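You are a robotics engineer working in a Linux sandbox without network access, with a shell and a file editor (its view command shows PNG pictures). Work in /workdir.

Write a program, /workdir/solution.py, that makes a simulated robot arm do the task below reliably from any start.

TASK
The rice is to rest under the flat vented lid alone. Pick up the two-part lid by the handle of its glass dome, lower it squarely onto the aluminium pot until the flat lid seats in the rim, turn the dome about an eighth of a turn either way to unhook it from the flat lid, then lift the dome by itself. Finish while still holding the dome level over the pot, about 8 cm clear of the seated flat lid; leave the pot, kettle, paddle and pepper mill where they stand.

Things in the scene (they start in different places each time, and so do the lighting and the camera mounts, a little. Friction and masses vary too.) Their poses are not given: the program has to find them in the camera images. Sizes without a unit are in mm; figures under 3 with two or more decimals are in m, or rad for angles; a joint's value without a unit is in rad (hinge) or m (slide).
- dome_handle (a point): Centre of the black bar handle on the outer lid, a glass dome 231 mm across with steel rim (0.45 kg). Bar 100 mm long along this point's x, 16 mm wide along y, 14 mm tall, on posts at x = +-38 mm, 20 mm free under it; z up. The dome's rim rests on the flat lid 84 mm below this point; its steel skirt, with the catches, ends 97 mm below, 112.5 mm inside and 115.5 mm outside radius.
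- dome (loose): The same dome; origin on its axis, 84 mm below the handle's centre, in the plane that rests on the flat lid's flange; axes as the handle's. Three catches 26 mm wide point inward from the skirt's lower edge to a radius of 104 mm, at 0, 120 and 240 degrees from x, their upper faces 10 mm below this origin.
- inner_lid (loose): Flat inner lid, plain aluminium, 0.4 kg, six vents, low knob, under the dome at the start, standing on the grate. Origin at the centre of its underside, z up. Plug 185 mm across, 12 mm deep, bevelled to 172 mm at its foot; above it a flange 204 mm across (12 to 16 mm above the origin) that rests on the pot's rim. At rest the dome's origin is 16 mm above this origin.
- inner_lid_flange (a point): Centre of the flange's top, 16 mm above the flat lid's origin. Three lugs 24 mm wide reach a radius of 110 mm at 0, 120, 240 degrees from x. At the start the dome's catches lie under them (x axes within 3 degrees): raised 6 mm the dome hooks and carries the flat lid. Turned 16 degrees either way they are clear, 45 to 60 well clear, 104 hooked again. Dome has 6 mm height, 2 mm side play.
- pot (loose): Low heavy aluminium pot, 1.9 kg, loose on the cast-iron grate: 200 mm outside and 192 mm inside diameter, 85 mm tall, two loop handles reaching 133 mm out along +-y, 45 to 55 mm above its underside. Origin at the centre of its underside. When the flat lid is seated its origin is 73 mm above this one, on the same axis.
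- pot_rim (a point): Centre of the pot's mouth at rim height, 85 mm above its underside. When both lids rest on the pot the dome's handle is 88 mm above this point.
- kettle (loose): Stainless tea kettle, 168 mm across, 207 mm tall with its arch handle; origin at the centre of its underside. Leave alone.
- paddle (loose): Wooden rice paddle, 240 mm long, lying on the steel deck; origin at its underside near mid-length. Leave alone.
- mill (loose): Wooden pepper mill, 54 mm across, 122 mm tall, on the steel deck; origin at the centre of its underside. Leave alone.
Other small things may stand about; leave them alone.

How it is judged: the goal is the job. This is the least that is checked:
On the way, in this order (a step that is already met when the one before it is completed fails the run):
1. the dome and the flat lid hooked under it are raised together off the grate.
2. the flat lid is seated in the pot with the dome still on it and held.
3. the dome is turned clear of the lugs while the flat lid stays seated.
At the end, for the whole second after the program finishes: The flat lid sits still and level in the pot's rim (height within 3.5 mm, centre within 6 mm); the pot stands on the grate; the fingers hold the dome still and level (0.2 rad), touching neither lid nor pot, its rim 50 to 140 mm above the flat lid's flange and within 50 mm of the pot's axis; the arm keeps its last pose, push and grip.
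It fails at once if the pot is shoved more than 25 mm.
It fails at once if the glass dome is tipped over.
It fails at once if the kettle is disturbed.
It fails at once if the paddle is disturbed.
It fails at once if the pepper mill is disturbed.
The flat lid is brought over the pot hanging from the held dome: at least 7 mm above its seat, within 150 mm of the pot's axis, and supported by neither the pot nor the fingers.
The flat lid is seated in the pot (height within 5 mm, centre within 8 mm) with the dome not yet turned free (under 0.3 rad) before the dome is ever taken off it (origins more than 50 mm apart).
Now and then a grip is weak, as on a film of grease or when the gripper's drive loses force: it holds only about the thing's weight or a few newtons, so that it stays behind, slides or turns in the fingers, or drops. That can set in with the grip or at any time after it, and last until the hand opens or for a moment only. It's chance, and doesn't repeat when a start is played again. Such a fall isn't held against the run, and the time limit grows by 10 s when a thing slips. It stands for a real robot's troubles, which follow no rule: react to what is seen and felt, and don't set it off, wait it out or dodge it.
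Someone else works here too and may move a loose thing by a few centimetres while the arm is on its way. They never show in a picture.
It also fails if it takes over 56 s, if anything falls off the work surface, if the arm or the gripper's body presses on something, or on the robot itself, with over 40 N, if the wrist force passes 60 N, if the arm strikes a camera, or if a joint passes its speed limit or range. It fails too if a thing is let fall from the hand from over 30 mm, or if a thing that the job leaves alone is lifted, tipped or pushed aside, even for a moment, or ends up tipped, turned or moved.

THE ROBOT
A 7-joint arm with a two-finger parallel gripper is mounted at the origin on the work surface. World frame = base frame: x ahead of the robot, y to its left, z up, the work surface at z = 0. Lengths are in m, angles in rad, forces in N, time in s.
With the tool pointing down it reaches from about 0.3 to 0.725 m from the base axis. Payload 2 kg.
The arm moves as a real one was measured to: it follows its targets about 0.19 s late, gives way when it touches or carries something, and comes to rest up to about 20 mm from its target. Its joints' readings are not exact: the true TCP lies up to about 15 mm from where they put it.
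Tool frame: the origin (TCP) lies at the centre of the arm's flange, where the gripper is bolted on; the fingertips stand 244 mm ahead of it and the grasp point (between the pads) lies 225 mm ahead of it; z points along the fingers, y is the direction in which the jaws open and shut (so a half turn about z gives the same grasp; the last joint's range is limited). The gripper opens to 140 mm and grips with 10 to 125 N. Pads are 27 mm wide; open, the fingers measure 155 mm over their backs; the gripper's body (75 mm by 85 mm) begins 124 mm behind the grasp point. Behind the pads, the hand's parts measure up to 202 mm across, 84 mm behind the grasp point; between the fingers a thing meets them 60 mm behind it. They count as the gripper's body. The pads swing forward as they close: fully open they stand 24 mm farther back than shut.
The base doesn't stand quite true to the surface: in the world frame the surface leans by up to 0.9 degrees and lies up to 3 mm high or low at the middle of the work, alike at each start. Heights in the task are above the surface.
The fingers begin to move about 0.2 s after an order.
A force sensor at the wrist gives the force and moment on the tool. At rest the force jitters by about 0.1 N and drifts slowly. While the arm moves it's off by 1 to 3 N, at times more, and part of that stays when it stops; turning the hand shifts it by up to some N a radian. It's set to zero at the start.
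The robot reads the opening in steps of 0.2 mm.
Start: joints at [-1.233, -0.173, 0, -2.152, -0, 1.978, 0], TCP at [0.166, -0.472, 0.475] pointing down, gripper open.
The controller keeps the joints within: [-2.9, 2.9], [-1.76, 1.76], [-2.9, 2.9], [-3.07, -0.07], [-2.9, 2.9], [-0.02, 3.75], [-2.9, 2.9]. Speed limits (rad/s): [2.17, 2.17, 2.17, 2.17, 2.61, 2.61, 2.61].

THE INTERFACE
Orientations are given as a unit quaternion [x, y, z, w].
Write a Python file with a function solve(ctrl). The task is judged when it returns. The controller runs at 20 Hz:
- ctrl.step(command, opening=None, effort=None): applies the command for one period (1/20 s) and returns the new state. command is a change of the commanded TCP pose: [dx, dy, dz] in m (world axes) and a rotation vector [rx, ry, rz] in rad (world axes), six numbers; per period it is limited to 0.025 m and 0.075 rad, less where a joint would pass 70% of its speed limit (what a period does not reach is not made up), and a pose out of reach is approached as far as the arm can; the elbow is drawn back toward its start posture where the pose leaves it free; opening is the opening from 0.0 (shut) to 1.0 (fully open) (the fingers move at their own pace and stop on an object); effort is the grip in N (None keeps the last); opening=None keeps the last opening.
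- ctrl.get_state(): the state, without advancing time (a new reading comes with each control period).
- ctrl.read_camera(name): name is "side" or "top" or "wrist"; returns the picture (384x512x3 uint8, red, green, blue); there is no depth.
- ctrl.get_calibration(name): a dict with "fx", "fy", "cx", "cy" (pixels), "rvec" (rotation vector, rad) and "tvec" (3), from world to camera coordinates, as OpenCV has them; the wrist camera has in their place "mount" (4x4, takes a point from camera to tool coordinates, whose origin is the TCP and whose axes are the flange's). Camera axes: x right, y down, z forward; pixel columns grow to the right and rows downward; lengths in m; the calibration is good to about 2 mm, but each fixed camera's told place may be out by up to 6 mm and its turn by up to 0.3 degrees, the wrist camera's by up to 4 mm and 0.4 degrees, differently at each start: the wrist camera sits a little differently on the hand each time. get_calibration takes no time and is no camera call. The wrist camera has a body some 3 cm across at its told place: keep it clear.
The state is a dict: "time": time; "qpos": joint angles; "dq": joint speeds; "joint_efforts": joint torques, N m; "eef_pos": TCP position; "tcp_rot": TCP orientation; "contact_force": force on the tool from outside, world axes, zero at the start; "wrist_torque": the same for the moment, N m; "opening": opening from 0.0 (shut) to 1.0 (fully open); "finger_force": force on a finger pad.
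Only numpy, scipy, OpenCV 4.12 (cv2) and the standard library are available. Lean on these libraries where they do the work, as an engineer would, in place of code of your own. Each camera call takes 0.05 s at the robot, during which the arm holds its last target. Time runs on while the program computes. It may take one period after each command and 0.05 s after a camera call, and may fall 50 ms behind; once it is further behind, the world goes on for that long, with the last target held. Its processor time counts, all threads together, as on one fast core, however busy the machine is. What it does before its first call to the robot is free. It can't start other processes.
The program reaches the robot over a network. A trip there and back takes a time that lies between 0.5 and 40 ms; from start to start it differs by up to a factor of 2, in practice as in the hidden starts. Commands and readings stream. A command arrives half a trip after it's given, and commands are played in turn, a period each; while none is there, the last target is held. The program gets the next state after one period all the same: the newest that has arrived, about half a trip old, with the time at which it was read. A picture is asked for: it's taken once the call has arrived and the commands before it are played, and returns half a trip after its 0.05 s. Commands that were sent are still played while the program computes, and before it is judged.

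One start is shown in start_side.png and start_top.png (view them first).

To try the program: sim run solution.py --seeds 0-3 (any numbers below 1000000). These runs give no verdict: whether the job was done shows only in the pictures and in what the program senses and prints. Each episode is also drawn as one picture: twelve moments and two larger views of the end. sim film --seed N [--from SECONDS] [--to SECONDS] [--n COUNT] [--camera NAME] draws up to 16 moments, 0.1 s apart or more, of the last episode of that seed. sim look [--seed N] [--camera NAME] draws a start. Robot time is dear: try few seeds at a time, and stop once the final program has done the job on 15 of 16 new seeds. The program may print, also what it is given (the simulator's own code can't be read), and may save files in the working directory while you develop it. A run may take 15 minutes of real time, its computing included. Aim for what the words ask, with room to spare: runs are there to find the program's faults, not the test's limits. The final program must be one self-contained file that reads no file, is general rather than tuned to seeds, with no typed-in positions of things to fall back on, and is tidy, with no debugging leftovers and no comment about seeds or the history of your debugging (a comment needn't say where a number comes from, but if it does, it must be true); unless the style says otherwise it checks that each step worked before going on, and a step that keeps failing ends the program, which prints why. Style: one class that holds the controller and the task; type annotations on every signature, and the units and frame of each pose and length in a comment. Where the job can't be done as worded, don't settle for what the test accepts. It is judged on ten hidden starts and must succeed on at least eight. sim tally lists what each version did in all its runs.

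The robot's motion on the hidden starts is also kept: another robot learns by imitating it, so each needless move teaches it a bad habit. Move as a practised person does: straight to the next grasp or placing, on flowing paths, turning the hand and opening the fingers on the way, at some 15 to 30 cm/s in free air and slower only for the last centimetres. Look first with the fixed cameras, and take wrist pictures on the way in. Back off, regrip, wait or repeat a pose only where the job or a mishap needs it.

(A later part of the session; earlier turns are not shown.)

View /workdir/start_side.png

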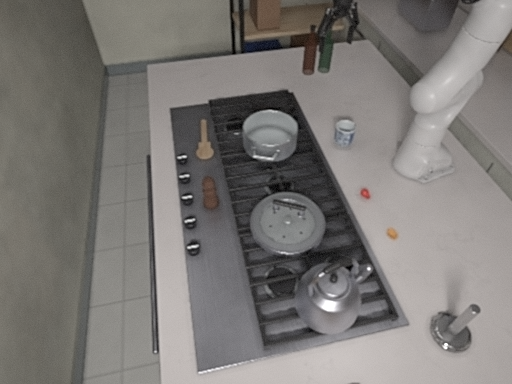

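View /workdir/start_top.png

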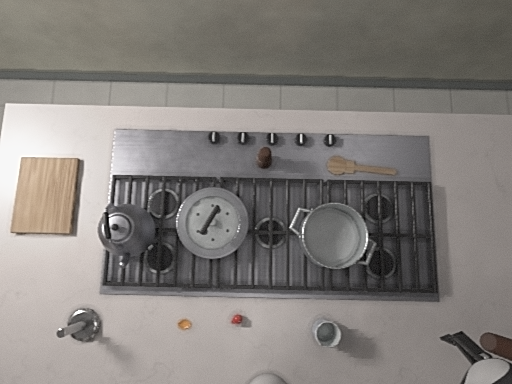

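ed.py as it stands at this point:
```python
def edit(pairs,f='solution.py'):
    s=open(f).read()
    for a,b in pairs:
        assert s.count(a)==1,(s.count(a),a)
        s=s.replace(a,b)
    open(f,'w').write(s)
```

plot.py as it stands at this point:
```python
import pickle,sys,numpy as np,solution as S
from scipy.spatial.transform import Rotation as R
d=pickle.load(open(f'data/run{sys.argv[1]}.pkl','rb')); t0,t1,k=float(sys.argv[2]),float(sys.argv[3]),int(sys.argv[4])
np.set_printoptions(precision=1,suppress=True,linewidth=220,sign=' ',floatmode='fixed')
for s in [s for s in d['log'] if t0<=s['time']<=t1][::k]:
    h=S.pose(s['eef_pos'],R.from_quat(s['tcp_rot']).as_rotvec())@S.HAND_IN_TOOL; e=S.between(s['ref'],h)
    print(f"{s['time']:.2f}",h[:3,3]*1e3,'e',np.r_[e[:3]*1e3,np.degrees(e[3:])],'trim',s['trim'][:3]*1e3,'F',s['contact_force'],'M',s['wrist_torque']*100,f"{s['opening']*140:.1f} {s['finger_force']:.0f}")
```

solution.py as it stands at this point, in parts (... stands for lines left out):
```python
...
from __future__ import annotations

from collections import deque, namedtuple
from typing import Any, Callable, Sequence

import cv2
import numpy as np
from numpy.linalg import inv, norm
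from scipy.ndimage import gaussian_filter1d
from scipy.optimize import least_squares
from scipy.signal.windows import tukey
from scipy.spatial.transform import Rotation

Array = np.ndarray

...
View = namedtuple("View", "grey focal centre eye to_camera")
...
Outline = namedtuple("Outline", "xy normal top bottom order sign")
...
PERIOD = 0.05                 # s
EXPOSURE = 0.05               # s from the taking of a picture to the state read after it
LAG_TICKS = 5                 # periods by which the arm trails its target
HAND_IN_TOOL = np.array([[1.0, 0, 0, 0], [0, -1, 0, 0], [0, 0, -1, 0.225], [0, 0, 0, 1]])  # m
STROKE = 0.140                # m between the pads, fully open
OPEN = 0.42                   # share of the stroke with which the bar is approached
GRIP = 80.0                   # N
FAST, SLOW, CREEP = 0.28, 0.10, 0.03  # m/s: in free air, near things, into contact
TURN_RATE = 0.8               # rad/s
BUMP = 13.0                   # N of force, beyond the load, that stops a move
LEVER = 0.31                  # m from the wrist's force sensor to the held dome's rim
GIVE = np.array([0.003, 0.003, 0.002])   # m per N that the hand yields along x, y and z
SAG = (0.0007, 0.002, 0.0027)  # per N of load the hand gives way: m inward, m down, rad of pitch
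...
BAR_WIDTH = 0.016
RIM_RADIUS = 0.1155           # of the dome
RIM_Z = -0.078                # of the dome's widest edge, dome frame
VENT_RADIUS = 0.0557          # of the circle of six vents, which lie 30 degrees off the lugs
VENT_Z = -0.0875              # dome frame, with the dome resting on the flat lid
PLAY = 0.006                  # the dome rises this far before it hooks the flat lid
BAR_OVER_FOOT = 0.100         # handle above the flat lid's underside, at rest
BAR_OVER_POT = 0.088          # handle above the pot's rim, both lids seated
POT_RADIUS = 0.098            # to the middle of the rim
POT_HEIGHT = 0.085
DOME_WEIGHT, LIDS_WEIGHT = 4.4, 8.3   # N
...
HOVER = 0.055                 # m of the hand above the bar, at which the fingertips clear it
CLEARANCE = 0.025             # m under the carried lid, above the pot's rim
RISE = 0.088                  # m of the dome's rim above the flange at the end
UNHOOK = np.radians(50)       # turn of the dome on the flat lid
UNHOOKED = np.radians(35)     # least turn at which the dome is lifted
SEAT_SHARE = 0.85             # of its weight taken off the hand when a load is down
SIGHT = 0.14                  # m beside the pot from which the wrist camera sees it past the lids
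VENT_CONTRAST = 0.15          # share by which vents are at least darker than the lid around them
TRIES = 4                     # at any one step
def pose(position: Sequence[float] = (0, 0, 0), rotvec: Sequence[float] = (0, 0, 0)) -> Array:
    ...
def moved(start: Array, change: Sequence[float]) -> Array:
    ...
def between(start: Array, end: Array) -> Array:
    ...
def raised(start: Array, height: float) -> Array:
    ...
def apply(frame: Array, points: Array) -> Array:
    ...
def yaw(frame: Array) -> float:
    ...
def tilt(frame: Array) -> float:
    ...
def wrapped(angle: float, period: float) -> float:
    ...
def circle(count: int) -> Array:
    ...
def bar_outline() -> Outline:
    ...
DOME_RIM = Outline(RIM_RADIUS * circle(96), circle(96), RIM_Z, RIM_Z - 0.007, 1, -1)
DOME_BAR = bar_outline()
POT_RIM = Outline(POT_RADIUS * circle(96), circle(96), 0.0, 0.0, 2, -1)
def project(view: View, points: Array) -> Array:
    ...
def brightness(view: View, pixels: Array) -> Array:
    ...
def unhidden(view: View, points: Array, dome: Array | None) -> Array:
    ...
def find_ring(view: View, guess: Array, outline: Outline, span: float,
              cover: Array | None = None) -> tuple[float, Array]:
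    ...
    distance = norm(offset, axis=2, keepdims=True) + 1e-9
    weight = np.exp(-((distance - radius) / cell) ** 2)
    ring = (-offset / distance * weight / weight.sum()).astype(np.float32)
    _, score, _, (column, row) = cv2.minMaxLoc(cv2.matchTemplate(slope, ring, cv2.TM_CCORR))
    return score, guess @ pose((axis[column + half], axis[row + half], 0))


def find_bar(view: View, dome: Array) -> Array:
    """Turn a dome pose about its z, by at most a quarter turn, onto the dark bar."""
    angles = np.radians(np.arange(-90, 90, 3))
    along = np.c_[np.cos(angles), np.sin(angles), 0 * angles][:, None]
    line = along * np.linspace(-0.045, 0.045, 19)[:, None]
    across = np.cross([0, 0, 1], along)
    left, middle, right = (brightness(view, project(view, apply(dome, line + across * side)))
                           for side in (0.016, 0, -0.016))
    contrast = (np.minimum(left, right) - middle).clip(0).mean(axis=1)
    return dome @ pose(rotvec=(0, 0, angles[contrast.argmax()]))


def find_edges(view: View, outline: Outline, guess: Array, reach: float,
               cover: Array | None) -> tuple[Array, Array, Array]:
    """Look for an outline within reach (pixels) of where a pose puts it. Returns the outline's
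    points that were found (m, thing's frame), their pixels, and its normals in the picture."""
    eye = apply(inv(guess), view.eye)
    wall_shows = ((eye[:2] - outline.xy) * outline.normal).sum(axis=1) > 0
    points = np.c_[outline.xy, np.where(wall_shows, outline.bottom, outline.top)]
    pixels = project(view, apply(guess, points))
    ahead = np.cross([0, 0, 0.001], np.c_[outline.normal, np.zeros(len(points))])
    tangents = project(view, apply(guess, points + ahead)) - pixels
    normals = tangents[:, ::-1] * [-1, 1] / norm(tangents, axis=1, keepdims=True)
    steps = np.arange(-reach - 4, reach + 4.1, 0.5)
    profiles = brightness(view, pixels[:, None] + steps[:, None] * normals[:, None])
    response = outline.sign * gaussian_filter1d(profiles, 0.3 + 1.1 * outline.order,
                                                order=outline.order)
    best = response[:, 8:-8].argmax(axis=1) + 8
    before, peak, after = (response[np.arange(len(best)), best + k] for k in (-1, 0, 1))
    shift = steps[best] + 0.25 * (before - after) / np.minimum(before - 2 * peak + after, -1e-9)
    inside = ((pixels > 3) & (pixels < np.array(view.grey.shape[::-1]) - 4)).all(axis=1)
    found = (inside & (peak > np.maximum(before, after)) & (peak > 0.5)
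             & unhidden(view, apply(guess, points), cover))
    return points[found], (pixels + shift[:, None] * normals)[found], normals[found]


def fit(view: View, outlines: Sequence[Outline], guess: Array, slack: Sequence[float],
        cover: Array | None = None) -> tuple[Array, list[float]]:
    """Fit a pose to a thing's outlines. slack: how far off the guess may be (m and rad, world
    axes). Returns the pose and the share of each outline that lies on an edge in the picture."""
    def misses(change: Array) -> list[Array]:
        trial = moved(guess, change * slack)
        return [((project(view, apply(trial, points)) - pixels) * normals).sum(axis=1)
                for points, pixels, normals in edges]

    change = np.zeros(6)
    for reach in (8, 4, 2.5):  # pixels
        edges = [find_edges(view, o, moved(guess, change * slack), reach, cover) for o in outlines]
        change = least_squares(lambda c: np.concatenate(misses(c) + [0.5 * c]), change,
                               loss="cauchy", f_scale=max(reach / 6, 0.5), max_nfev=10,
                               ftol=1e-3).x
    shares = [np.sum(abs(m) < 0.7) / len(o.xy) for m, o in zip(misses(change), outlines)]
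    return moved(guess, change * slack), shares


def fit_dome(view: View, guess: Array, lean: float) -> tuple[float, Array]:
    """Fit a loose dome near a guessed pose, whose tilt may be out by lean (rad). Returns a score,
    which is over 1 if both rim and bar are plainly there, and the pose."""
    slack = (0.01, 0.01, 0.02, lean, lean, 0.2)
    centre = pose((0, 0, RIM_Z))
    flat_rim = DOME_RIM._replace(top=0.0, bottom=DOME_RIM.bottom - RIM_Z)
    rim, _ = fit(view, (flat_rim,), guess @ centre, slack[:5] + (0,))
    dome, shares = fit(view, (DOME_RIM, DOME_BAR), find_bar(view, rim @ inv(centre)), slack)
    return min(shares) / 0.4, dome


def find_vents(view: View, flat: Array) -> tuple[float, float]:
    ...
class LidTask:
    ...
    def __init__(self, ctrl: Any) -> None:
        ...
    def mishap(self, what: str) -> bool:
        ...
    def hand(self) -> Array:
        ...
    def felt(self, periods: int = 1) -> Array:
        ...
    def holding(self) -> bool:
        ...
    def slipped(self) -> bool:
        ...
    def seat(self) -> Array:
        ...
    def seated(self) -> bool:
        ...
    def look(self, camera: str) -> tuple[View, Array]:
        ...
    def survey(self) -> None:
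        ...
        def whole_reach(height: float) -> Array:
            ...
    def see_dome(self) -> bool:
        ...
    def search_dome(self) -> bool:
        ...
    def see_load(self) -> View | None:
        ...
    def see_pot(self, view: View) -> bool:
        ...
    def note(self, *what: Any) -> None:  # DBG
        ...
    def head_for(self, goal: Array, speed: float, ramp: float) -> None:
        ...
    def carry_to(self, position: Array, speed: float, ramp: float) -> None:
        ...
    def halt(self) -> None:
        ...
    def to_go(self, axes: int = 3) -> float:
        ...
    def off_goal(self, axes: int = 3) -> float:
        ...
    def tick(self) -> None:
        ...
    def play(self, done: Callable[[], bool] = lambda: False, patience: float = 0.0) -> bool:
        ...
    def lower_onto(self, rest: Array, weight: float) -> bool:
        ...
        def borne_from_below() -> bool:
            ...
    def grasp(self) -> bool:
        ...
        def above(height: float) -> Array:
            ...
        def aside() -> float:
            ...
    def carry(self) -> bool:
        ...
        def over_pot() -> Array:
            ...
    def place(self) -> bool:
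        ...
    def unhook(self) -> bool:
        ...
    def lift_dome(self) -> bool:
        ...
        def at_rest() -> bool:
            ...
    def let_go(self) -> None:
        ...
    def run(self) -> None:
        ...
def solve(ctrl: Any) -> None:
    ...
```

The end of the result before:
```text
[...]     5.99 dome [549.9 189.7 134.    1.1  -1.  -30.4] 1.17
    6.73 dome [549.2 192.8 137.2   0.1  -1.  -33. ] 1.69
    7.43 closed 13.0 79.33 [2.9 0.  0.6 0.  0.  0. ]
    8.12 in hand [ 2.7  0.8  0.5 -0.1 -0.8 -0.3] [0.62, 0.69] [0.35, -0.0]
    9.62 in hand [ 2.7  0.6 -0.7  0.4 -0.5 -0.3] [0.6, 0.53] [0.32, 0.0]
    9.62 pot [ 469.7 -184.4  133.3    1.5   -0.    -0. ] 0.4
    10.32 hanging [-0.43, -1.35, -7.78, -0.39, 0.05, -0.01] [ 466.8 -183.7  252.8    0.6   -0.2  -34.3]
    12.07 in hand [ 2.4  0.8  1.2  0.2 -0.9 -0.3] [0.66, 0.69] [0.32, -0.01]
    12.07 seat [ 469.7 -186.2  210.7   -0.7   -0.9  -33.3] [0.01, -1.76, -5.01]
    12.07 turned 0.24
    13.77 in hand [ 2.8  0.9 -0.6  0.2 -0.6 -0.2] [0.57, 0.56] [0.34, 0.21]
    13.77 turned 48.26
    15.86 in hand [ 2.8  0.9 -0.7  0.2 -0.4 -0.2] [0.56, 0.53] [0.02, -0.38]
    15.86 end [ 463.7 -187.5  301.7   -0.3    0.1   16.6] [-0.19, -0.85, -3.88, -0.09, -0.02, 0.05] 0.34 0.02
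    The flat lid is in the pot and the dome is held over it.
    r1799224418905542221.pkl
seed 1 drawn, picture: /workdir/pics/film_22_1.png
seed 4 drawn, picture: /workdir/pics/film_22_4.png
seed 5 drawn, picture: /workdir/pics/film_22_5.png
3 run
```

```bash
cd /workdir; cat > pics.py <<'E'
import pickle,sys,cv2,numpy as np
d=pickle.load(open(f'data/run{sys.argv[1]}.pkl','rb')); idx=eval(sys.argv[2]) if len(sys.argv)>2 else range(len(d['pics']))
z=float(sys.argv[3]) if len(sys.argv)>3 else 1; c=max(1,int(2048/512/z))
ims=[]
for i in idx:
    p=d['pics'][i]; im=cv2.resize(p['im'][...,::-1],None,fx=z,fy=z,interpolation=cv2.INTER_CUBIC); cv2.putText(im,f"{i} {p['b']['time']:.2f}",(5,20),0,.7,(0,255,255),2); ims.append(im)
ims+=[ims[0]*0]*(-len(ims)%c)
cv2.imwrite('m.png',np.vstack([np.hstack(ims[i:i+c]) for i in range(0,len(ims),c)]))
E
python3 pics.py 5 [2,5,6,9] 2;  python3 plot.py 5 10.3 16 3;python3 plot.py 4 6 12 3
```

View /workdir/m.png

```text
10.32 [ 464.2 -182.7  253.5] e [-3.0  0.8 10.5  0.3 -0.5 -1.0] trim [-3.6 -3.4  4.1] F [-1.1 -1.8 -8.8] M [-45.1  19.1   0.7] 13.0 79
10.47 [ 462.6 -186.1  252.1] e [-4.6 -2.6 16.2  0.4 -0.3 -0.9] trim [-2.3 -2.7  3.8] F [-0.3 -0.7 -8.2] M [-26.4  -5.6   0.4] 13.0 79
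10.62 [ 463.3 -183.6  246.3] e [-3.9 -0.2 14.9  0.3  0.1 -0.6] trim [-0.9 -2.4  2.7] F [-0.4 -0.5 -8.4] M [-13.8  -2.0   2.0] 13.0 79
10.77 [ 465.5 -181.3  238.0] e [-1.7  2.2 10.8  0.2  0.4 -0.2] trim [-0.1 -2.9  1.6] F [ 0.0 -0.0 -8.5] M [ -3.2 -11.8   2.1] 13.0 79
10.92 [ 466.7 -182.0  230.5] e [-0.5  1.4  7.7  0.0  0.5 -0.2] trim [ 0.1 -3.5  1.1] F [-0.4 -0.4 -8.5] M [ -7.0 -14.8   0.3] 13.0 79
11.07 [ 466.4 -184.5  225.5] e [-0.8 -1.0  6.9 -0.1  0.5 -0.3] trim [ 0.3 -3.4  0.9] F [ 0.0 -0.7 -8.5] M [-19.0 -13.4   1.0] 13.0 79
11.22 [ 466.5 -186.4  222.7] e [-0.7 -3.0  8.4 -0.2  0.3 -0.3] trim [ 0.5 -2.6  0.5] F [ 0.1 -1.5 -8.1] M [-29.4 -16.7   1.8] 13.0 79
11.37 [ 466.9 -186.1  219.7] e [-0.2 -2.6  9.7 -0.3  0.2 -0.2] trim [ 0.7 -1.7 -0.1] F [ 0.0 -1.1 -8.1] M [-26.6 -16.1   0.7] 13.0 79
11.52 [ 467.0 -184.6  215.1] e [-0.1 -1.2  9.4 -0.4  0.1 -0.0] trim [ 0.7 -1.4 -0.4] F [-0.3 -0.3 -5.6] M [  7.9 -19.9   4.0] 13.0 79
11.67 [ 467.1 -184.1  213.3] e [-0.1 -0.6 11.9 -0.5  0.0  0.0] trim [ 0.7 -1.4 -0.4] F [-0.3 -0.3 -4.0] M [-3.1  3.5  1.8] 13.0 79
11.82 [ 466.7 -184.7  210.1] e [-0.4 -1.3 13.0 -0.6 -0.0  0.0] trim [ 0.7 -1.4 -0.4] F [-1.9 -0.9 -2.2] M [-5.4 11.4  4.5] 13.0 80
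11.97 [ 467.2 -185.5  209.6] e [ 0.1 -2.0 13.9 -0.7 -0.2  0.0] trim [ 0.3 -1.0  1.5] F [-2.5  0.2  4.1] M [31.6 43.0 -0.2] 13.0 80
12.22 [ 467.3 -185.6  209.6] e [ 0.0 -0.8  5.0 -0.3  0.0 -0.8] trim [-1.6  0.5  8.9] F [-2.6  0.4  6.1] M [38.7 60.2 -1.9] 13.0 80
12.37 [ 467.3 -185.7  209.8] e [ 0.0  0.1  0.2 -0.0 -0.1 -4.2] trim [-2.3  1.4 13.4] F [-0.5 -1.2 -2.1] M [-10.5 -11.5  -5.2] 13.0 80
12.52 [ 467.9 -185.0  211.0] e [ 0.6  1.1  1.5 -0.0 -0.3 -8.1] trim [-2.8  1.3 13.8] F [-0.9 -1.3 -4.6] M [-20.4  15.2  -1.8] 13.0 79
12.67 [ 467.5 -184.5  212.3] e [  0.1   1.9   2.8   0.1  -0.4 -10.1] trim [-4.8  0.5 13.7] F [-2.2 -2.2 -4.7] M [-39.4  75.3  -5.4] 13.0 79
12.82 [ 467.1 -185.5  213.1] e [ -0.4   1.2   3.6   0.2  -0.5 -10.6] trim [-7.1 -0.6 13.7] F [-1.7 -1.3 -4.4] M [-38.2  50.7   1.4] 13.0 79
12.97 [ 466.9 -186.0  214.0] e [ -0.6   0.9   4.4   0.2  -0.5 -10.7] trim [-8.6 -1.6 13.4] F [-2.2 -2.2 -4.9] M [-59.4  71.6  -2.8] 13.0 79
13.12 [ 466.4 -187.4  214.8] e [ -1.2  -0.2   5.2   0.3  -0.6 -10.8] trim [-10.3  -3.1  13.0] F [-1.3 -1.8 -5.3] M [-46.3  32.3   2.4] 13.0 79
13.27 [ 466.4 -187.6  215.5] e [ -1.2  -0.2   6.0   0.4  -0.7 -10.6] trim [-11.1  -4.1  12.4] F [-1.4 -1.9 -5.0] M [-54.3  27.7   1.2] 13.0 79
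13.42 [ 465.3 -188.5  215.5] e [-2.3 -0.8  6.0  0.5 -0.6 -8.7] trim [-11.9  -5.4  12.1] F [-1.1 -2.1 -4.6] M [-41.5  17.8   6.0] 13.0 79
13.57 [ 464.4 -188.7  215.3] e [-3.3 -1.0  5.7  0.5 -0.5 -4.7] trim [-12.2  -6.1  12.0] F [-0.9 -1.3 -4.1] M [-15.5   1.4   7.2] 13.0 79
13.82 [ 463.5 -189.5  215.0] e [-4.2 -1.8  5.3  0.6 -0.3 -0.8] trim [-12.2  -6.1  12.0] F [-0.1 -1.4 -4.8] M [-19.1  -6.5   4.8] 13.0 79
13.97 [ 463.2 -190.3  215.1] e [-4.3 -2.5  1.3  0.5 -0.3 -0.4] trim [-12.2  -6.1  12.0] F [-0.3 -1.4 -4.3] M [-16.2  -0.8   5.2] 13.0 79
14.12 [ 463.2 -190.9  216.0] e [ -3.8  -2.9 -10.2   0.3  -0.4  -0.3] trim [-12.2  -6.1  12.0] F [-0.1 -1.2 -6.3] M [-19.3  11.7   6.0] 13.0 79
14.27 [ 461.9 -191.2  218.5] e [ -4.3  -2.9 -27.3   0.1  -0.5  -0.2] trim [-12.2  -6.1  12.0] F [ 0.4 -1.6 -8.1] M [-29.7  -4.6   3.9] 13.0 79
14.42 [ 459.8 -192.0  230.5] e [ -5.6  -3.4 -36.4  -0.1  -0.5  -0.2] trim [-10.7  -5.4  12.1] F [ 0.8 -1.8 -7.7] M [-27.8  -7.9   4.4] 13.0 79
14.57 [ 458.5 -192.4  252.2] e [ -6.0  -3.5 -34.2  -0.3  -0.4  -0.1] trim [-9.1 -4.5 12.2] F [-0.4 -0.6 -5.7] M [16.5 -6.8  4.3] 13.0 79
14.72 [ 460.7 -192.7  278.6] e [ -3.3  -3.7 -20.3  -0.6  -0.8  -0.1] trim [-7.8 -3.4 12.3] F [-0.2 -1.1 -3.8] M [-15.5   0.7   6.6] 13.0 79
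14.87 [ 461.8 -192.8  298.9] e [-2.0 -3.7 -4.0 -0.8 -1.0 -0.0] trim [-6.9 -2.2 12.0] F [-0.4 -1.6 -3.1] M [-13.7   2.5   5.0] 13.0 79
15.02 [ 462.1 -192.4  308.1] e [-1.8 -3.3  5.0 -0.9 -1.0  0.0] trim [-6.3 -1.1 10.5] F [-0.5 -1.3 -3.4] M [-17.2   2.4   6.5] 13.0 79
15.17 [ 461.6 -190.9  308.8] e [-2.3 -1.8  5.8 -0.8 -0.8  0.1] trim [-5.7 -0.3  8.6] F [-0.8 -1.5 -4.6] M [-14.3   5.0   6.1] 13.0 79
15.32 [ 461.4 -189.8  308.1] e [-2.5 -0.7  5.0 -0.6 -0.7  0.1] trim [-4.8  0.0  6.8] F [-0.7 -1.4 -4.6] M [-14.6   3.1   5.6] 13.0 79
15.47 [ 461.4 -189.4  306.2] e [-2.5 -0.3  3.2 -0.5 -0.5  0.0] trim [-4.0  0.2  5.5] F [-0.9 -1.2 -4.6] M [-15.8   0.9   5.6] 13.0 79
15.62 [ 461.3 -189.4  304.0] e [-2.6 -0.3  0.9 -0.4 -0.3  0.0] trim [-3.2  0.3  5.0] F [-0.5 -1.1 -5.0] M [-17.9  -0.7   5.5] 13.0 79
15.77 [ 461.2 -189.2  302.6] e [-2.6 -0.1 -0.5 -0.3 -0.1  0.0] trim [-2.6  0.3  5.0] F [-0.6 -1.7 -4.4] M [-19.5  -0.7   7.3] 13.0 79
6.02 [ 548.7   75.5  248.0] e [ -2.4 -32.8  -2.5  -0.7  -1.0   0.8] trim [-2.0  1.8  1.8] F [ 1.4  1.3 -7.8] M [31.5 -7.3 -0.4] 13.0 79
6.17 [ 546.7  103.4  249.0] e [-11.1 -37.1  -1.7  -0.5  -1.1   0.9] trim [-1.8  1.8  1.9] F [ 0.6 -0.4 -8.8] M [-4.7  3.2  1.6] 13.0 79
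6.32 [ 548.8  127.2  250.3] e [-15.9 -31.5  -0.3   0.1  -1.1   0.5] trim [-1.5  2.0  2.0] F [ 0.1 -1.4 -7.9] M [-14.2   4.5  -0.3] 13.0 79
6.47 [ 555.2  152.5  250.7] e [-11.1 -14.9   4.3   0.4  -1.0   0.5] trim [-0.2  2.4  2.0] F [ 0.7 -0.1 -8.6] M [ 6.9 -8.4  1.2] 13.0 79
6.62 [ 562.0  170.5  248.2] e [-4.4  2.0 11.0  0.5 -0.9  0.5] trim [ 1.3  1.5  2.0] F [ 1.6  0.8 -7.6] M [ 16.9 -22.5   1.2] 13.0 79
6.77 [ 565.1  176.4  241.2] e [-1.3  7.8 10.4  0.5 -0.4  0.5] trim [ 1.9 -0.7  2.0] F [ 1.6  1.0 -7.9] M [ 18.9 -24.2   1.0] 13.0 79
6.92 [ 565.6  171.2  232.7] e [-0.8  2.7  2.8  0.3  0.4  0.1] trim [ 2.3 -2.3  1.8] F [ 1.4 -0.1 -8.3] M [-10.4 -23.2   0.8] 13.0 79
7.07 [ 566.5  165.4  228.5] e [ 0.1 -3.1  1.4  0.1  0.7 -0.4] trim [ 2.3 -1.8  2.0] F [ 1.2 -1.3 -8.3] M [-24.8 -30.4   0.8] 13.0 79
7.22 [ 566.4  165.4  227.9] e [ 0.0 -3.1  5.1  0.0  0.7 -0.4] trim [ 2.3 -0.7  2.2] F [ 1.5 -1.1 -8.1] M [-18.9 -30.8   1.0] 13.0 79
7.37 [ 565.2  169.3  227.2] e [-1.2  0.7  8.7 -0.1  0.8  0.0] trim [ 2.5 -0.5  1.9] F [ 1.5 -0.1 -7.9] M [ -2.2 -26.3  -0.2] 13.0 79
7.52 [ 565.2  171.6  224.8] e [-1.2  3.1 10.6 -0.1  0.8  0.2] trim [ 3.0 -1.3  1.1] F [ 0.3 -0.0 -8.0] M [  4.7 -20.1   2.0] 13.0 79
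7.67 [ 567.3  170.3  219.7] e [ 0.9  1.8  9.8 -0.1  0.7  0.1] trim [ 3.0 -2.1  0.4] F [ 1.3 -0.0 -8.2] M [ -2.9 -27.4   0.4] 13.0 79
7.82 [ 568.9  167.6  213.9] e [ 2.5 -0.9  8.2 -0.1  0.5 -0.2] trim [ 2.3 -2.1 -0.1] F [ 1.7 -0.6 -6.6] M [ 11.3 -26.9   2.7] 13.0 79
7.97 [ 569.9  168.1  211.7] e [ 3.5 -0.5 10.3 -0.1  0.2 -0.2] trim [ 2.3 -2.1 -0.1] F [ 1.4 -0.2 -4.0] M [-14.4  -4.4   0.4] 13.0 79
8.12 [ 569.2  168.7  208.9] e [ 2.8  0.2 11.8 -0.2  0.2 -0.1] trim [ 2.3 -2.1 -0.1] F [-0.4 -1.2 -1.4] M [-26.1  18.0   4.0] 13.0 80
8.27 [ 569.9  168.7  208.1] e [ 3.5  0.2 12.4 -0.3  0.0 -0.1] trim [ 1.9 -2.1  1.3] F [-1.6 -0.6  3.9] M [-6.7 54.2  5.6] 13.0 80
8.52 [ 569.8  168.6  208.0] e [ 1.2  0.0  4.4 -0.1  0.0 -0.8] trim [-0.5 -1.9  8.2] F [-1.6 -0.6  5.6] M [  3.8  55.1   3.0] 13.0 80
8.67 [ 569.9  168.8  208.3] e [ 0.1  0.1  0.3 -0.0 -0.1 -4.4] trim [-1.2 -1.4 12.3] F [ 1.4 -0.5 -1.1] M [ 12.8 -31.9  -0.5] 13.0 80
8.82 [ 569.9  170.3  209.3] e [ 0.2  1.5  1.3  0.0 -0.2 -9.6] trim [-0.8 -1.4 12.5] F [ 0.1 -1.3 -4.0] M [-24.5  30.1  -3.7] 13.0 79
8.97 [ 569.4  171.7  209.4] e [ -0.3   2.7   1.4   0.1  -0.2 -11.8] trim [-2.1 -2.0 12.2] F [ 1.2 -0.9 -4.4] M [-18.1  19.5  -0.6] 13.0 79
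9.12 [ 569.2  172.4  209.4] e [ -0.5   3.4   1.4   0.2  -0.2 -12.3] trim [-2.8 -2.3 11.8] F [ 0.8 -1.2 -3.6] M [-22.0  21.8  -1.1] 13.0 79
9.27 [ 569.3  172.0  209.4] e [ -0.3   2.7   1.4   0.2  -0.2 -12.5] trim [-3.2 -2.7 11.6] F [ 2.0 -1.1 -4.4] M [ -6.8 -14.7   1.3] 13.0 79
9.42 [ 569.3  172.4  209.7] e [ -0.4   3.0   1.7   0.3  -0.1 -12.5] trim [-3.2 -2.8 11.0] F [ 1.0 -0.3 -4.3] M [-11.7   9.7  -0.1] 13.0 79
9.57 [ 569.2  172.8  209.8] e [ -0.4   3.3   1.9   0.3  -0.1 -12.4] trim [-3.1 -2.8 10.6] F [ 1.8 -0.9 -3.9] M [ -5.5 -16.1   1.2] 13.0 79
9.72 [ 569.2  173.0  209.8] e [ -0.4   3.4   1.9   0.3   0.0 -10.5] trim [-3.2 -3.0 10.2] F [ 1.2 -0.6 -4.1] M [-14.4  12.7   0.4] 13.0 79
9.87 [ 569.1  173.2  209.8] e [-0.5  3.5  1.9  0.3  0.1 -6.6] trim [-3.5 -3.2  9.7] F [ 2.0 -0.7 -4.0] M [ -4.7 -15.9   3.6] 13.0 79
10.11 [ 569.1  173.2  209.7] e [-0.5  3.6  1.6  0.2  0.2 -2.7] trim [-3.4 -3.1  9.5] F [ 2.1 -0.1 -4.7] M [ -3.6 -15.9   2.4] 13.0 79
10.26 [ 569.1  173.2  209.7] e [-0.5  3.4 -2.7  0.2  0.1 -2.2] trim [-3.4 -3.1  9.5] F [ 1.9 -0.1 -4.4] M [ -3.3 -16.3   1.9] 13.0 79
10.41 [ 569.3  173.0  210.6] e [ -0.1   2.7 -14.9   0.0  -0.1  -2.1] trim [-3.4 -3.1  9.5] F [ 1.4 -0.3 -5.0] M [-7.4 -8.4  0.9] 13.0 79
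10.56 [ 569.5  172.3  216.1] e [  0.2   1.2 -29.6  -0.2  -0.5  -2.0] trim [-3.4 -3.1  9.5] F [ 1.6  0.3 -7.7] M [12.6 -0.6 -1.5] 13.0 79
10.71 [ 569.4  171.9  229.6] e [  0.2  -0.1 -37.6  -0.5  -0.7  -1.9] trim [-3.3 -3.5  9.6] F [ 2.1 -0.3 -7.7] M [-12.9 -32.0   2.2] 13.0 79
10.86 [ 570.6  170.9  251.2] e [  1.5  -1.9 -34.4  -0.8  -1.0  -1.9] trim [-3.5 -3.4  9.8] F [ 2.0  0.6 -5.2] M [ 23.2   4.1   1.4] 13.0 79
11.01 [ 571.3  169.8  276.5] e [  2.2  -3.3 -19.1  -1.0  -1.3  -1.8] trim [-4.1 -2.8 10.0] F [ 2.1 -0.0 -3.5] M [ -6.5 -17.1   2.3] 13.0 79
11.16 [ 571.1  170.1  295.3] e [ 2.1 -3.2 -2.5 -1.1 -1.4 -1.6] trim [-4.8 -1.8  9.9] F [ 2.2 -0.3 -2.9] M [ -2.9 -13.2   1.8] 13.0 79
11.31 [ 570.3  171.9  302.4] e [ 1.2 -1.4  4.7 -1.0 -1.4 -1.5] trim [-5.3 -1.2  8.5] F [ 2.1 -0.0 -3.7] M [  1.3 -12.9   2.3] 13.0 79
11.46 [ 568.7  172.9  302.4] e [-0.3 -0.3  4.6 -0.9 -1.1 -1.2] trim [-5.4 -1.0  7.0] F [ 2.1  0.2 -4.2] M [  1.0 -10.3   2.7] 13.0 79
```

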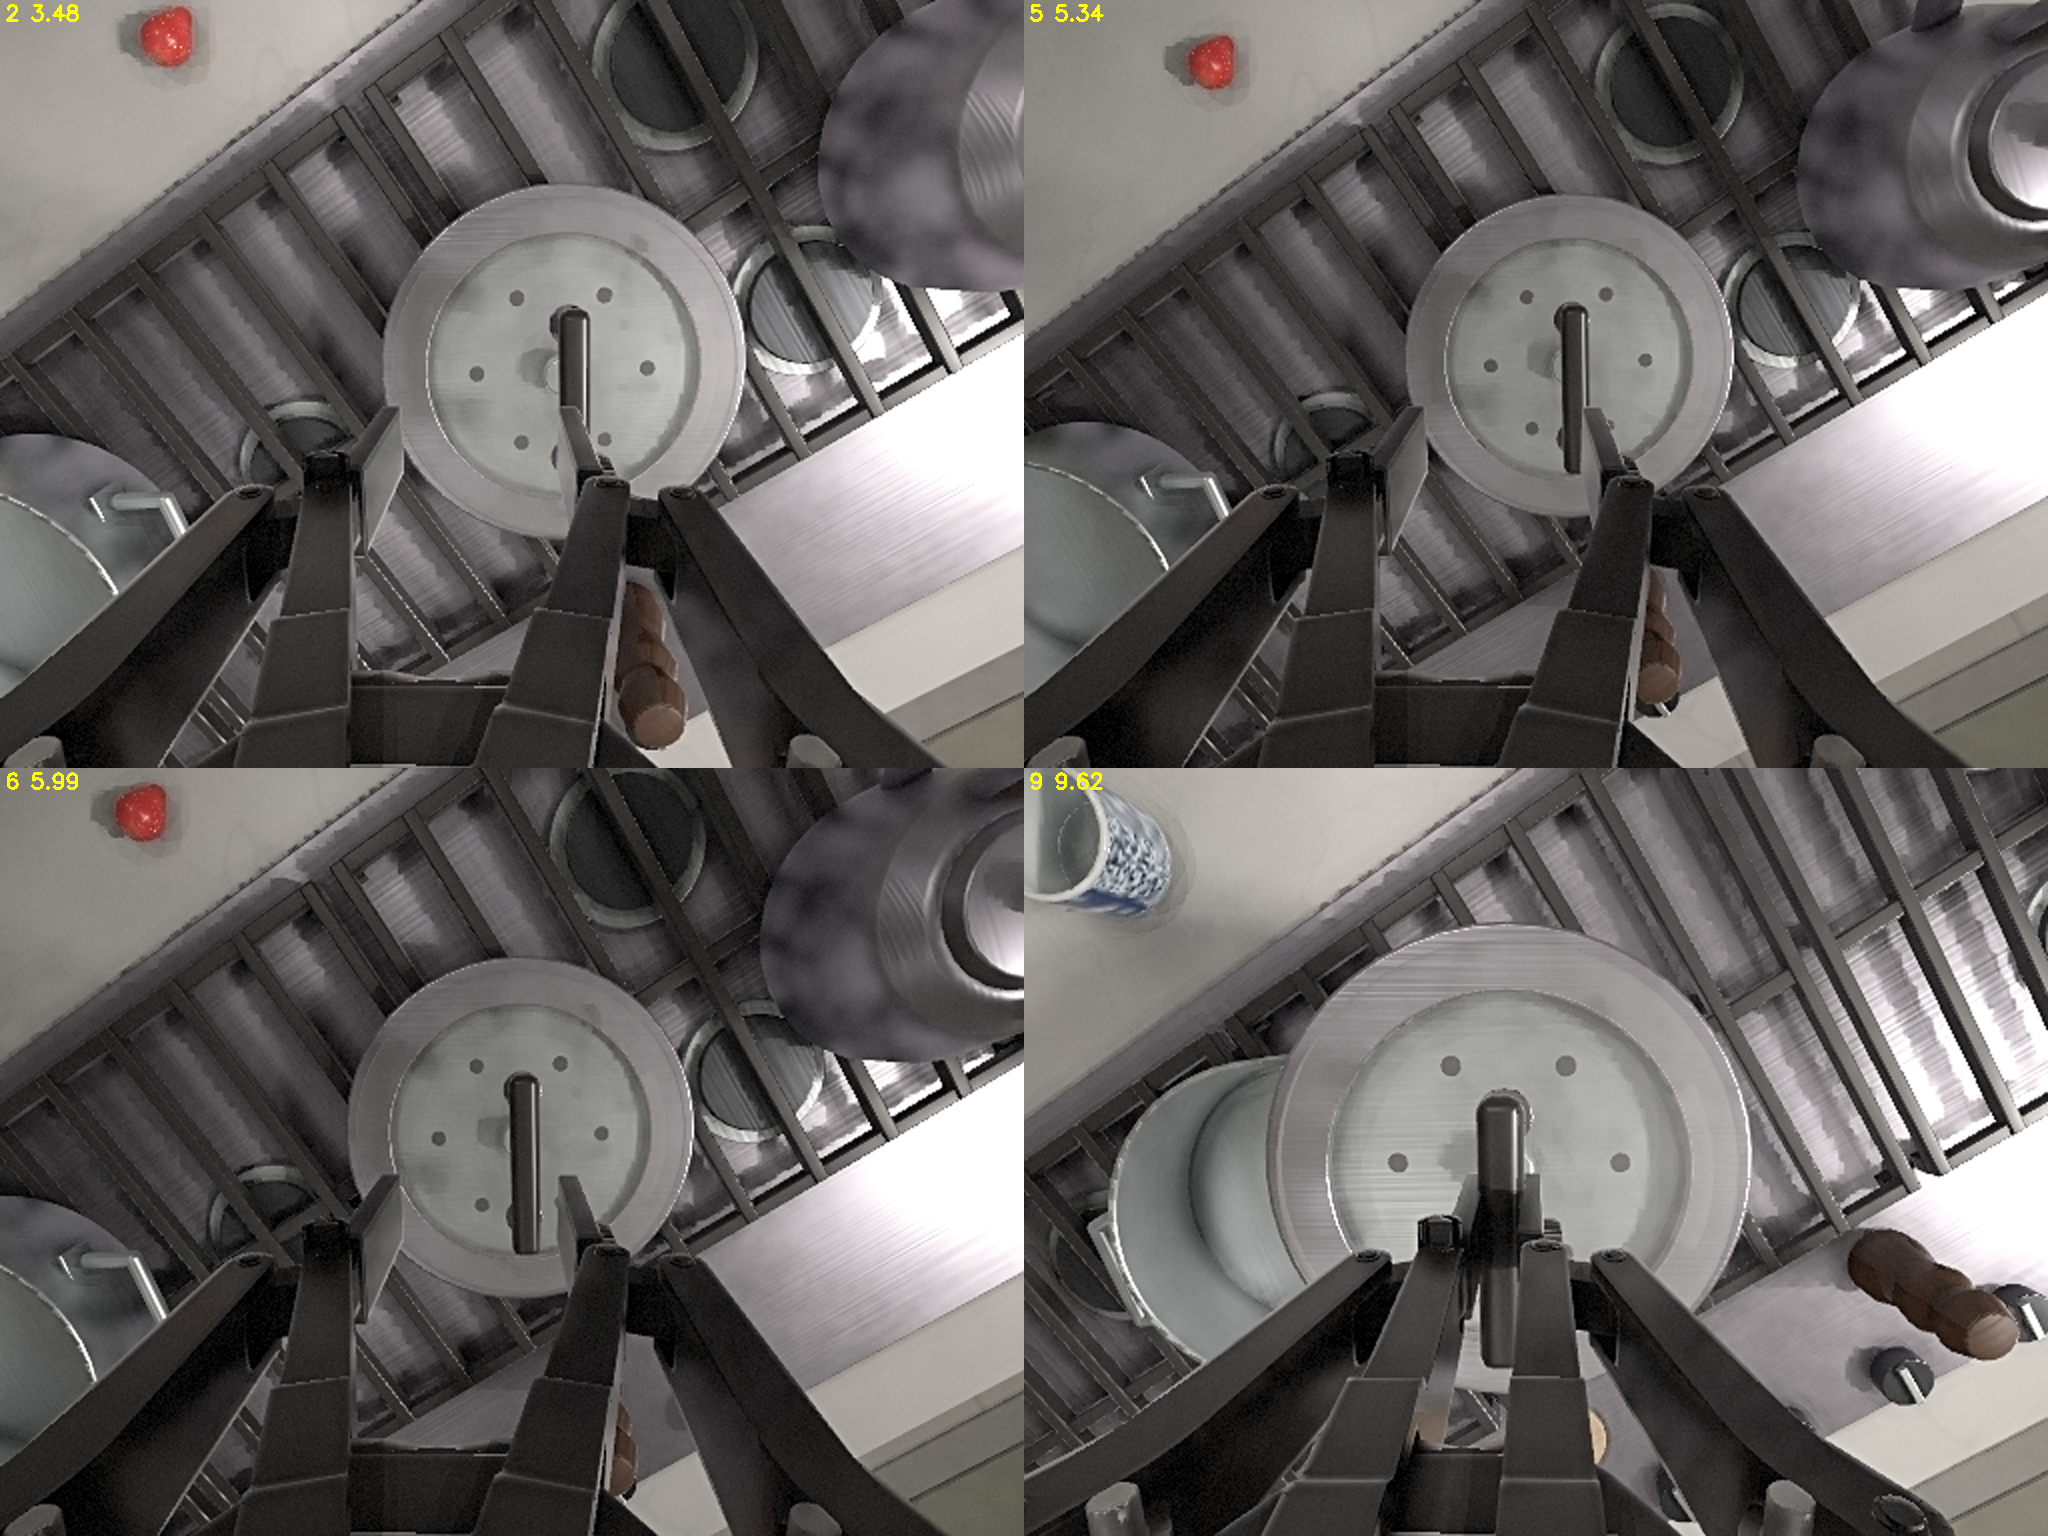

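```bash
cd /workdir; python3 - <<'E'
from ed import edit
s=open('solution.py').read()
a=s.index("def find_bar"); b=s.index("def find_edges")
s=s[:a]+'''def find_bar(view: View, dome: Array, lean: float) -> Array:
    """Bring a dome pose onto the dark bar, keeping its rim in place: turn it by at most a quarter
    turn, and tip it sideways by at most lean (rad)."""
    cell, flank = 0.002, 7  # m; cells from the bar's middle to the bright ground beside it
    spare = round(lean * -RIM_Z / cell)
    angles = np.radians(np.arange(-90, 90, 3))
    along = np.c_[np.cos(angles), np.sin(angles), 0 * angles][:, None, None]
    sides = np.arange(-flank - spare, flank + spare + 1) * cell
    points = (along * np.linspace(-0.045, 0.045, 16)[:, None]
              + np.cross([0, 0, 1], along) * sides[:, None, None])
    grey = brightness(view, project(view, apply(dome, points.reshape(-1, 16, 3))))
    grey = uniform_filter1d(grey.reshape(points.shape[:3]), 5, axis=1)
    beside = np.minimum(grey[:, :-2 * flank], grey[:, 2 * flank:])
    contrast = (beside - grey[:, flank:-flank]).clip(0).mean(axis=2)
    turn, side = np.unravel_index(contrast.argmax(), contrast.shape)
    return (dome @ pose((0, 0, RIM_Z), (0, 0, angles[turn]))
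            @ pose(rotvec=(sides[flank + side] / RIM_Z, 0, 0)) @ pose((0, 0, -RIM_Z)))


'''+s[b:]
open('solution.py','w').write(s)
edit([
("import gaussian_filter1d","import gaussian_filter1d, uniform_filter1d"),
("""    change = np.zeros(6)
    for reach in (8, 4, 2.5):  # pixels
        edges = [find_edges(view, o, moved(guess, change * slack), reach, cover) for o in outlines]
        change = least_squares(lambda c: np.concatenate(misses(c) + [0.5 * c]), change,
                               loss="cauchy", f_scale=max(reach / 6, 0.5), max_nfev=10,
                               ftol=1e-3).x
""","""    def residuals(change: Array) -> Array:
        # Cauchy's loss on the edges alone, so that the pull toward the guess stays quadratic.
        miss = np.concatenate(misses(change)) / scale
        return np.r_[scale * np.sign(miss) * np.sqrt(np.log1p(miss ** 2)), change]

    change = np.zeros(6)
    for reach, scale in ((8, 2.0), (4, 1.0), (2.5, 0.5)):  # pixels
        edges = [find_edges(view, o, moved(guess, change * slack), reach, cover) for o in outlines]
        change = least_squares(residuals, change, max_nfev=8, ftol=1e-3).x
"""),
("find_bar(view, rim @ inv(centre)), slack)","find_bar(view, rim @ inv(centre), 2 * lean), slack)"),
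("rim, _ = fit(view, (flat_rim,), guess @ centre, slack[:5] + (0,))","rim, _ = fit(view, (flat_rim,), guess @ centre, (0.01, 0.01, 0.02, lean / 4, lean / 4, 0))"),
])
E
cat > offw.py <<'E'
import pickle,sys,time,numpy as np,solution as S,cv2
from scipy.spatial.transform import Rotation as R
np.set_printoptions(precision=1,suppress=True,linewidth=200)
def H(s): return S.pose(s['eef_pos'],R.from_quat(s['tcp_rot']).as_rotvec())@S.HAND_IN_TOOL
def view(p,cal):
    a,b=p['a'],p['b']; h=S.moved(H(a),(1-.05/(b['time']-a['time']))*S.between(H(a),H(b))); c=cal[p['n']]
    pl=h@S.inv(S.HAND_IN_TOOL)@c['mount'] if p['n']=='wrist' else S.inv(S.pose(c['tvec'],c['rvec']))
    return S.View(cv2.cvtColor(p['im'],cv2.COLOR_RGB2GRAY).astype('f4'),np.array([c['fx'],c['fy']]),np.array([c['cx'],c['cy']]),pl[:3,3],S.inv(pl)),h
def six(m): return np.r_[m[:3,3]*1e3,np.degrees(R.from_matrix(m[:3,:3]).as_euler('xyz'))]
if __name__=='__main__':
  rng=np.random.default_rng(0)
  for s in eval(sys.argv[1]):
    d=pickle.load(open(f'data/run{s}.pkl','rb'))
    tc=next(l for l in d['log'] if l['finger_force']>30); g0=H(tc); g0=S.pose(g0[:3,3],(0,0,S.yaw(g0)))
    for i,p in enumerate(d['pics']):
        if p['b']['time']>tc['time']: break
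        v,h=view(p,d['cal']); O=[];Q=[];t=time.process_time()
        for k in range(12):
            g=S.moved(g0,rng.normal(size=6)*[.015,.015,.008,.01,.01,.05])
            sc,m=S.fit_dome(v,S.find_ring(v,g,S.DOME_RIM,.07)[1],.03); O.append(six(m));Q.append(sc)
        print(s,i,np.median(O,0),np.abs(O-np.median(O,0)).max(0),'score',round(min(Q),2),round(np.median(Q),2),round((time.process_time()-t)/12,3))
E
python3 offw.py 'range(6)'
```

```text
0 0 [ 546.3 -145.7  128.2    0.6   -0.    16.8] [0.2 0.2 0.3 0.1 0.2 0.2] score 1.64 1.76 0.016
0 1 [ 549.6 -155.9  137.8   -2.7    1.1   31.8] [1.2 1.4 1.2 0.7 0.8 9.5] score 0.39 0.62 0.02
0 2 [ 549.7 -157.   138.9   -1.3    0.2   16.6] [0. 0. 0. 0. 0. 0.] score 2.03 2.06 0.017
0 3 [ 549.7 -153.8  139.    -1.3   -0.3   16.7] [0.2 0.1 0.5 0.1 0.1 0.1] score 1.56 2.03 0.017
1 0 [505.6 214.1 126.    0.5  -0.3  -7.4] [0.2 0.1 0.1 0.1 0.1 0. ] score 2.34 2.34 0.014
1 1 [524.6 194.7 136.6  -0.9  -1.   -8.3] [0.1 0.  0.2 0.  0.1 0. ] score 1.82 1.88 0.016
1 2 [524.4 195.3 137.6  -0.5  -1.   -8.7] [3.4 0.5 1.9 0.1 2.1 0.2] score 1.17 1.67 0.02
1 3 [523.4 198.  137.9  -0.5  -1.2  -8.2] [0.4 0.  0.1 0.  0.2 0. ] score 1.56 1.64 0.018
2 0 [ 524.3 -159.1  135.5    0.1   -0.2  -30.2] [0.3 0.1 0.3 0.1 0.2 0.1] score 2.42 2.42 0.016
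2 1 [ 529.1 -173.3  136.8   -0.8   -0.5  -32.1] [0.1 0.2 0.2 0.1 0.  0.2] score 1.41 1.6 0.018
2 2 [ 528.9 -171.9  136.8   -0.6   -0.4  -32.4] [0. 0. 0. 0. 0. 0.] score 1.93 1.95 0.016
2 3 [ 528.7 -169.7  137.1   -0.4   -0.8  -32.2] [0.1 0.  0.  0.  0.  0. ] score 1.67 1.69 0.017
3 0 [470.3 152.9 130.9   0.5   0.5 -23.2] [0.2 0.1 0.1 0.1 0.2 0.1] score 2.19 2.19 0.015
3 1 [480.5 149.9 137.1  -0.6  -0.9 -24.9] [0. 0. 0. 0. 0. 0.] score 2.11 2.12 0.015
3 2 [479.2 148.4 138.5  -0.4  -0.8 -24.7] [0.1 0.  0.1 0.  0.1 0.1] score 1.88 1.88 0.016
3 3 [478.8 150.7 139.4  -0.2  -0.9 -24.7] [0.3 0.2 0.1 0.  0.2 0. ] score 1.59 1.64 0.017
4 0 [ 519.  -181.   120.4   -0.     0.1  -22.4] [0.2 0.1 0.2 0.1 0.1 0.1] score 2.19 2.23 0.014
4 1 [ 526.8 -195.2  133.1   -0.9   -0.5  -23.8] [0.1 0.  0.1 0.  0.1 0. ] score 1.72 1.72 0.016
4 2 [ 525.  -196.1  134.7   -1.    -0.5  -23.9] [0. 0. 0. 0. 0. 0.] score 1.95 1.98 0.015
4 3 [ 525.9 -193.3  135.1   -0.9   -0.6  -23.7] [4.1 1.7 1.2 0.  2.2 0.1] score 1.51 1.51 0.018
5 0 [539.7 194.2 126.7   1.9   0.1 -33.9] [0.4 0.3 0.5 0.3 0.4 0.3] score 1.48 1.64 0.016
5 1 [552.4 191.6 134.8  -0.8  -1.2 -32.9] [26.8  5.2 16.6  3.4  1.4  8.4] score 0.78 1.8 0.017
5 2 [550.4 190.4 134.7   0.   -1.  -27. ] [0.4 0.5 0.5 0.4 0.2 1.2] score 0.55 0.7 0.018
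5 3 [549.1 188.8 135.3   1.   -0.7 -30.4] [1.2 1.3 0.2 0.9 0.2 2.8] score 1.17 1.21 0.018
5 4 [550.7 187.9 135.2   1.1  -0.7 -30.3] [0.4 0.1 0.2 0.1 0.2 0. ] score 1.02 1.09 0.019
5 5 [549.1 186.3 135.8   2.3  -0.8 -33.8] [0.1 0.1 0.1 0.  0.1 0. ] score 1.41 1.45 0.018
5 6 [550.  189.5 133.9   1.2  -0.9 -32.9] [1.1 1.7 0.5 1.  0.1 2.6] score 1.09 1.45 0.02
5 7 [549.2 192.8 137.    0.1  -0.9 -33. ] [0.1 0.1 0.2 0.1 0.  0.1] score 1.61 1.73 0.02
```

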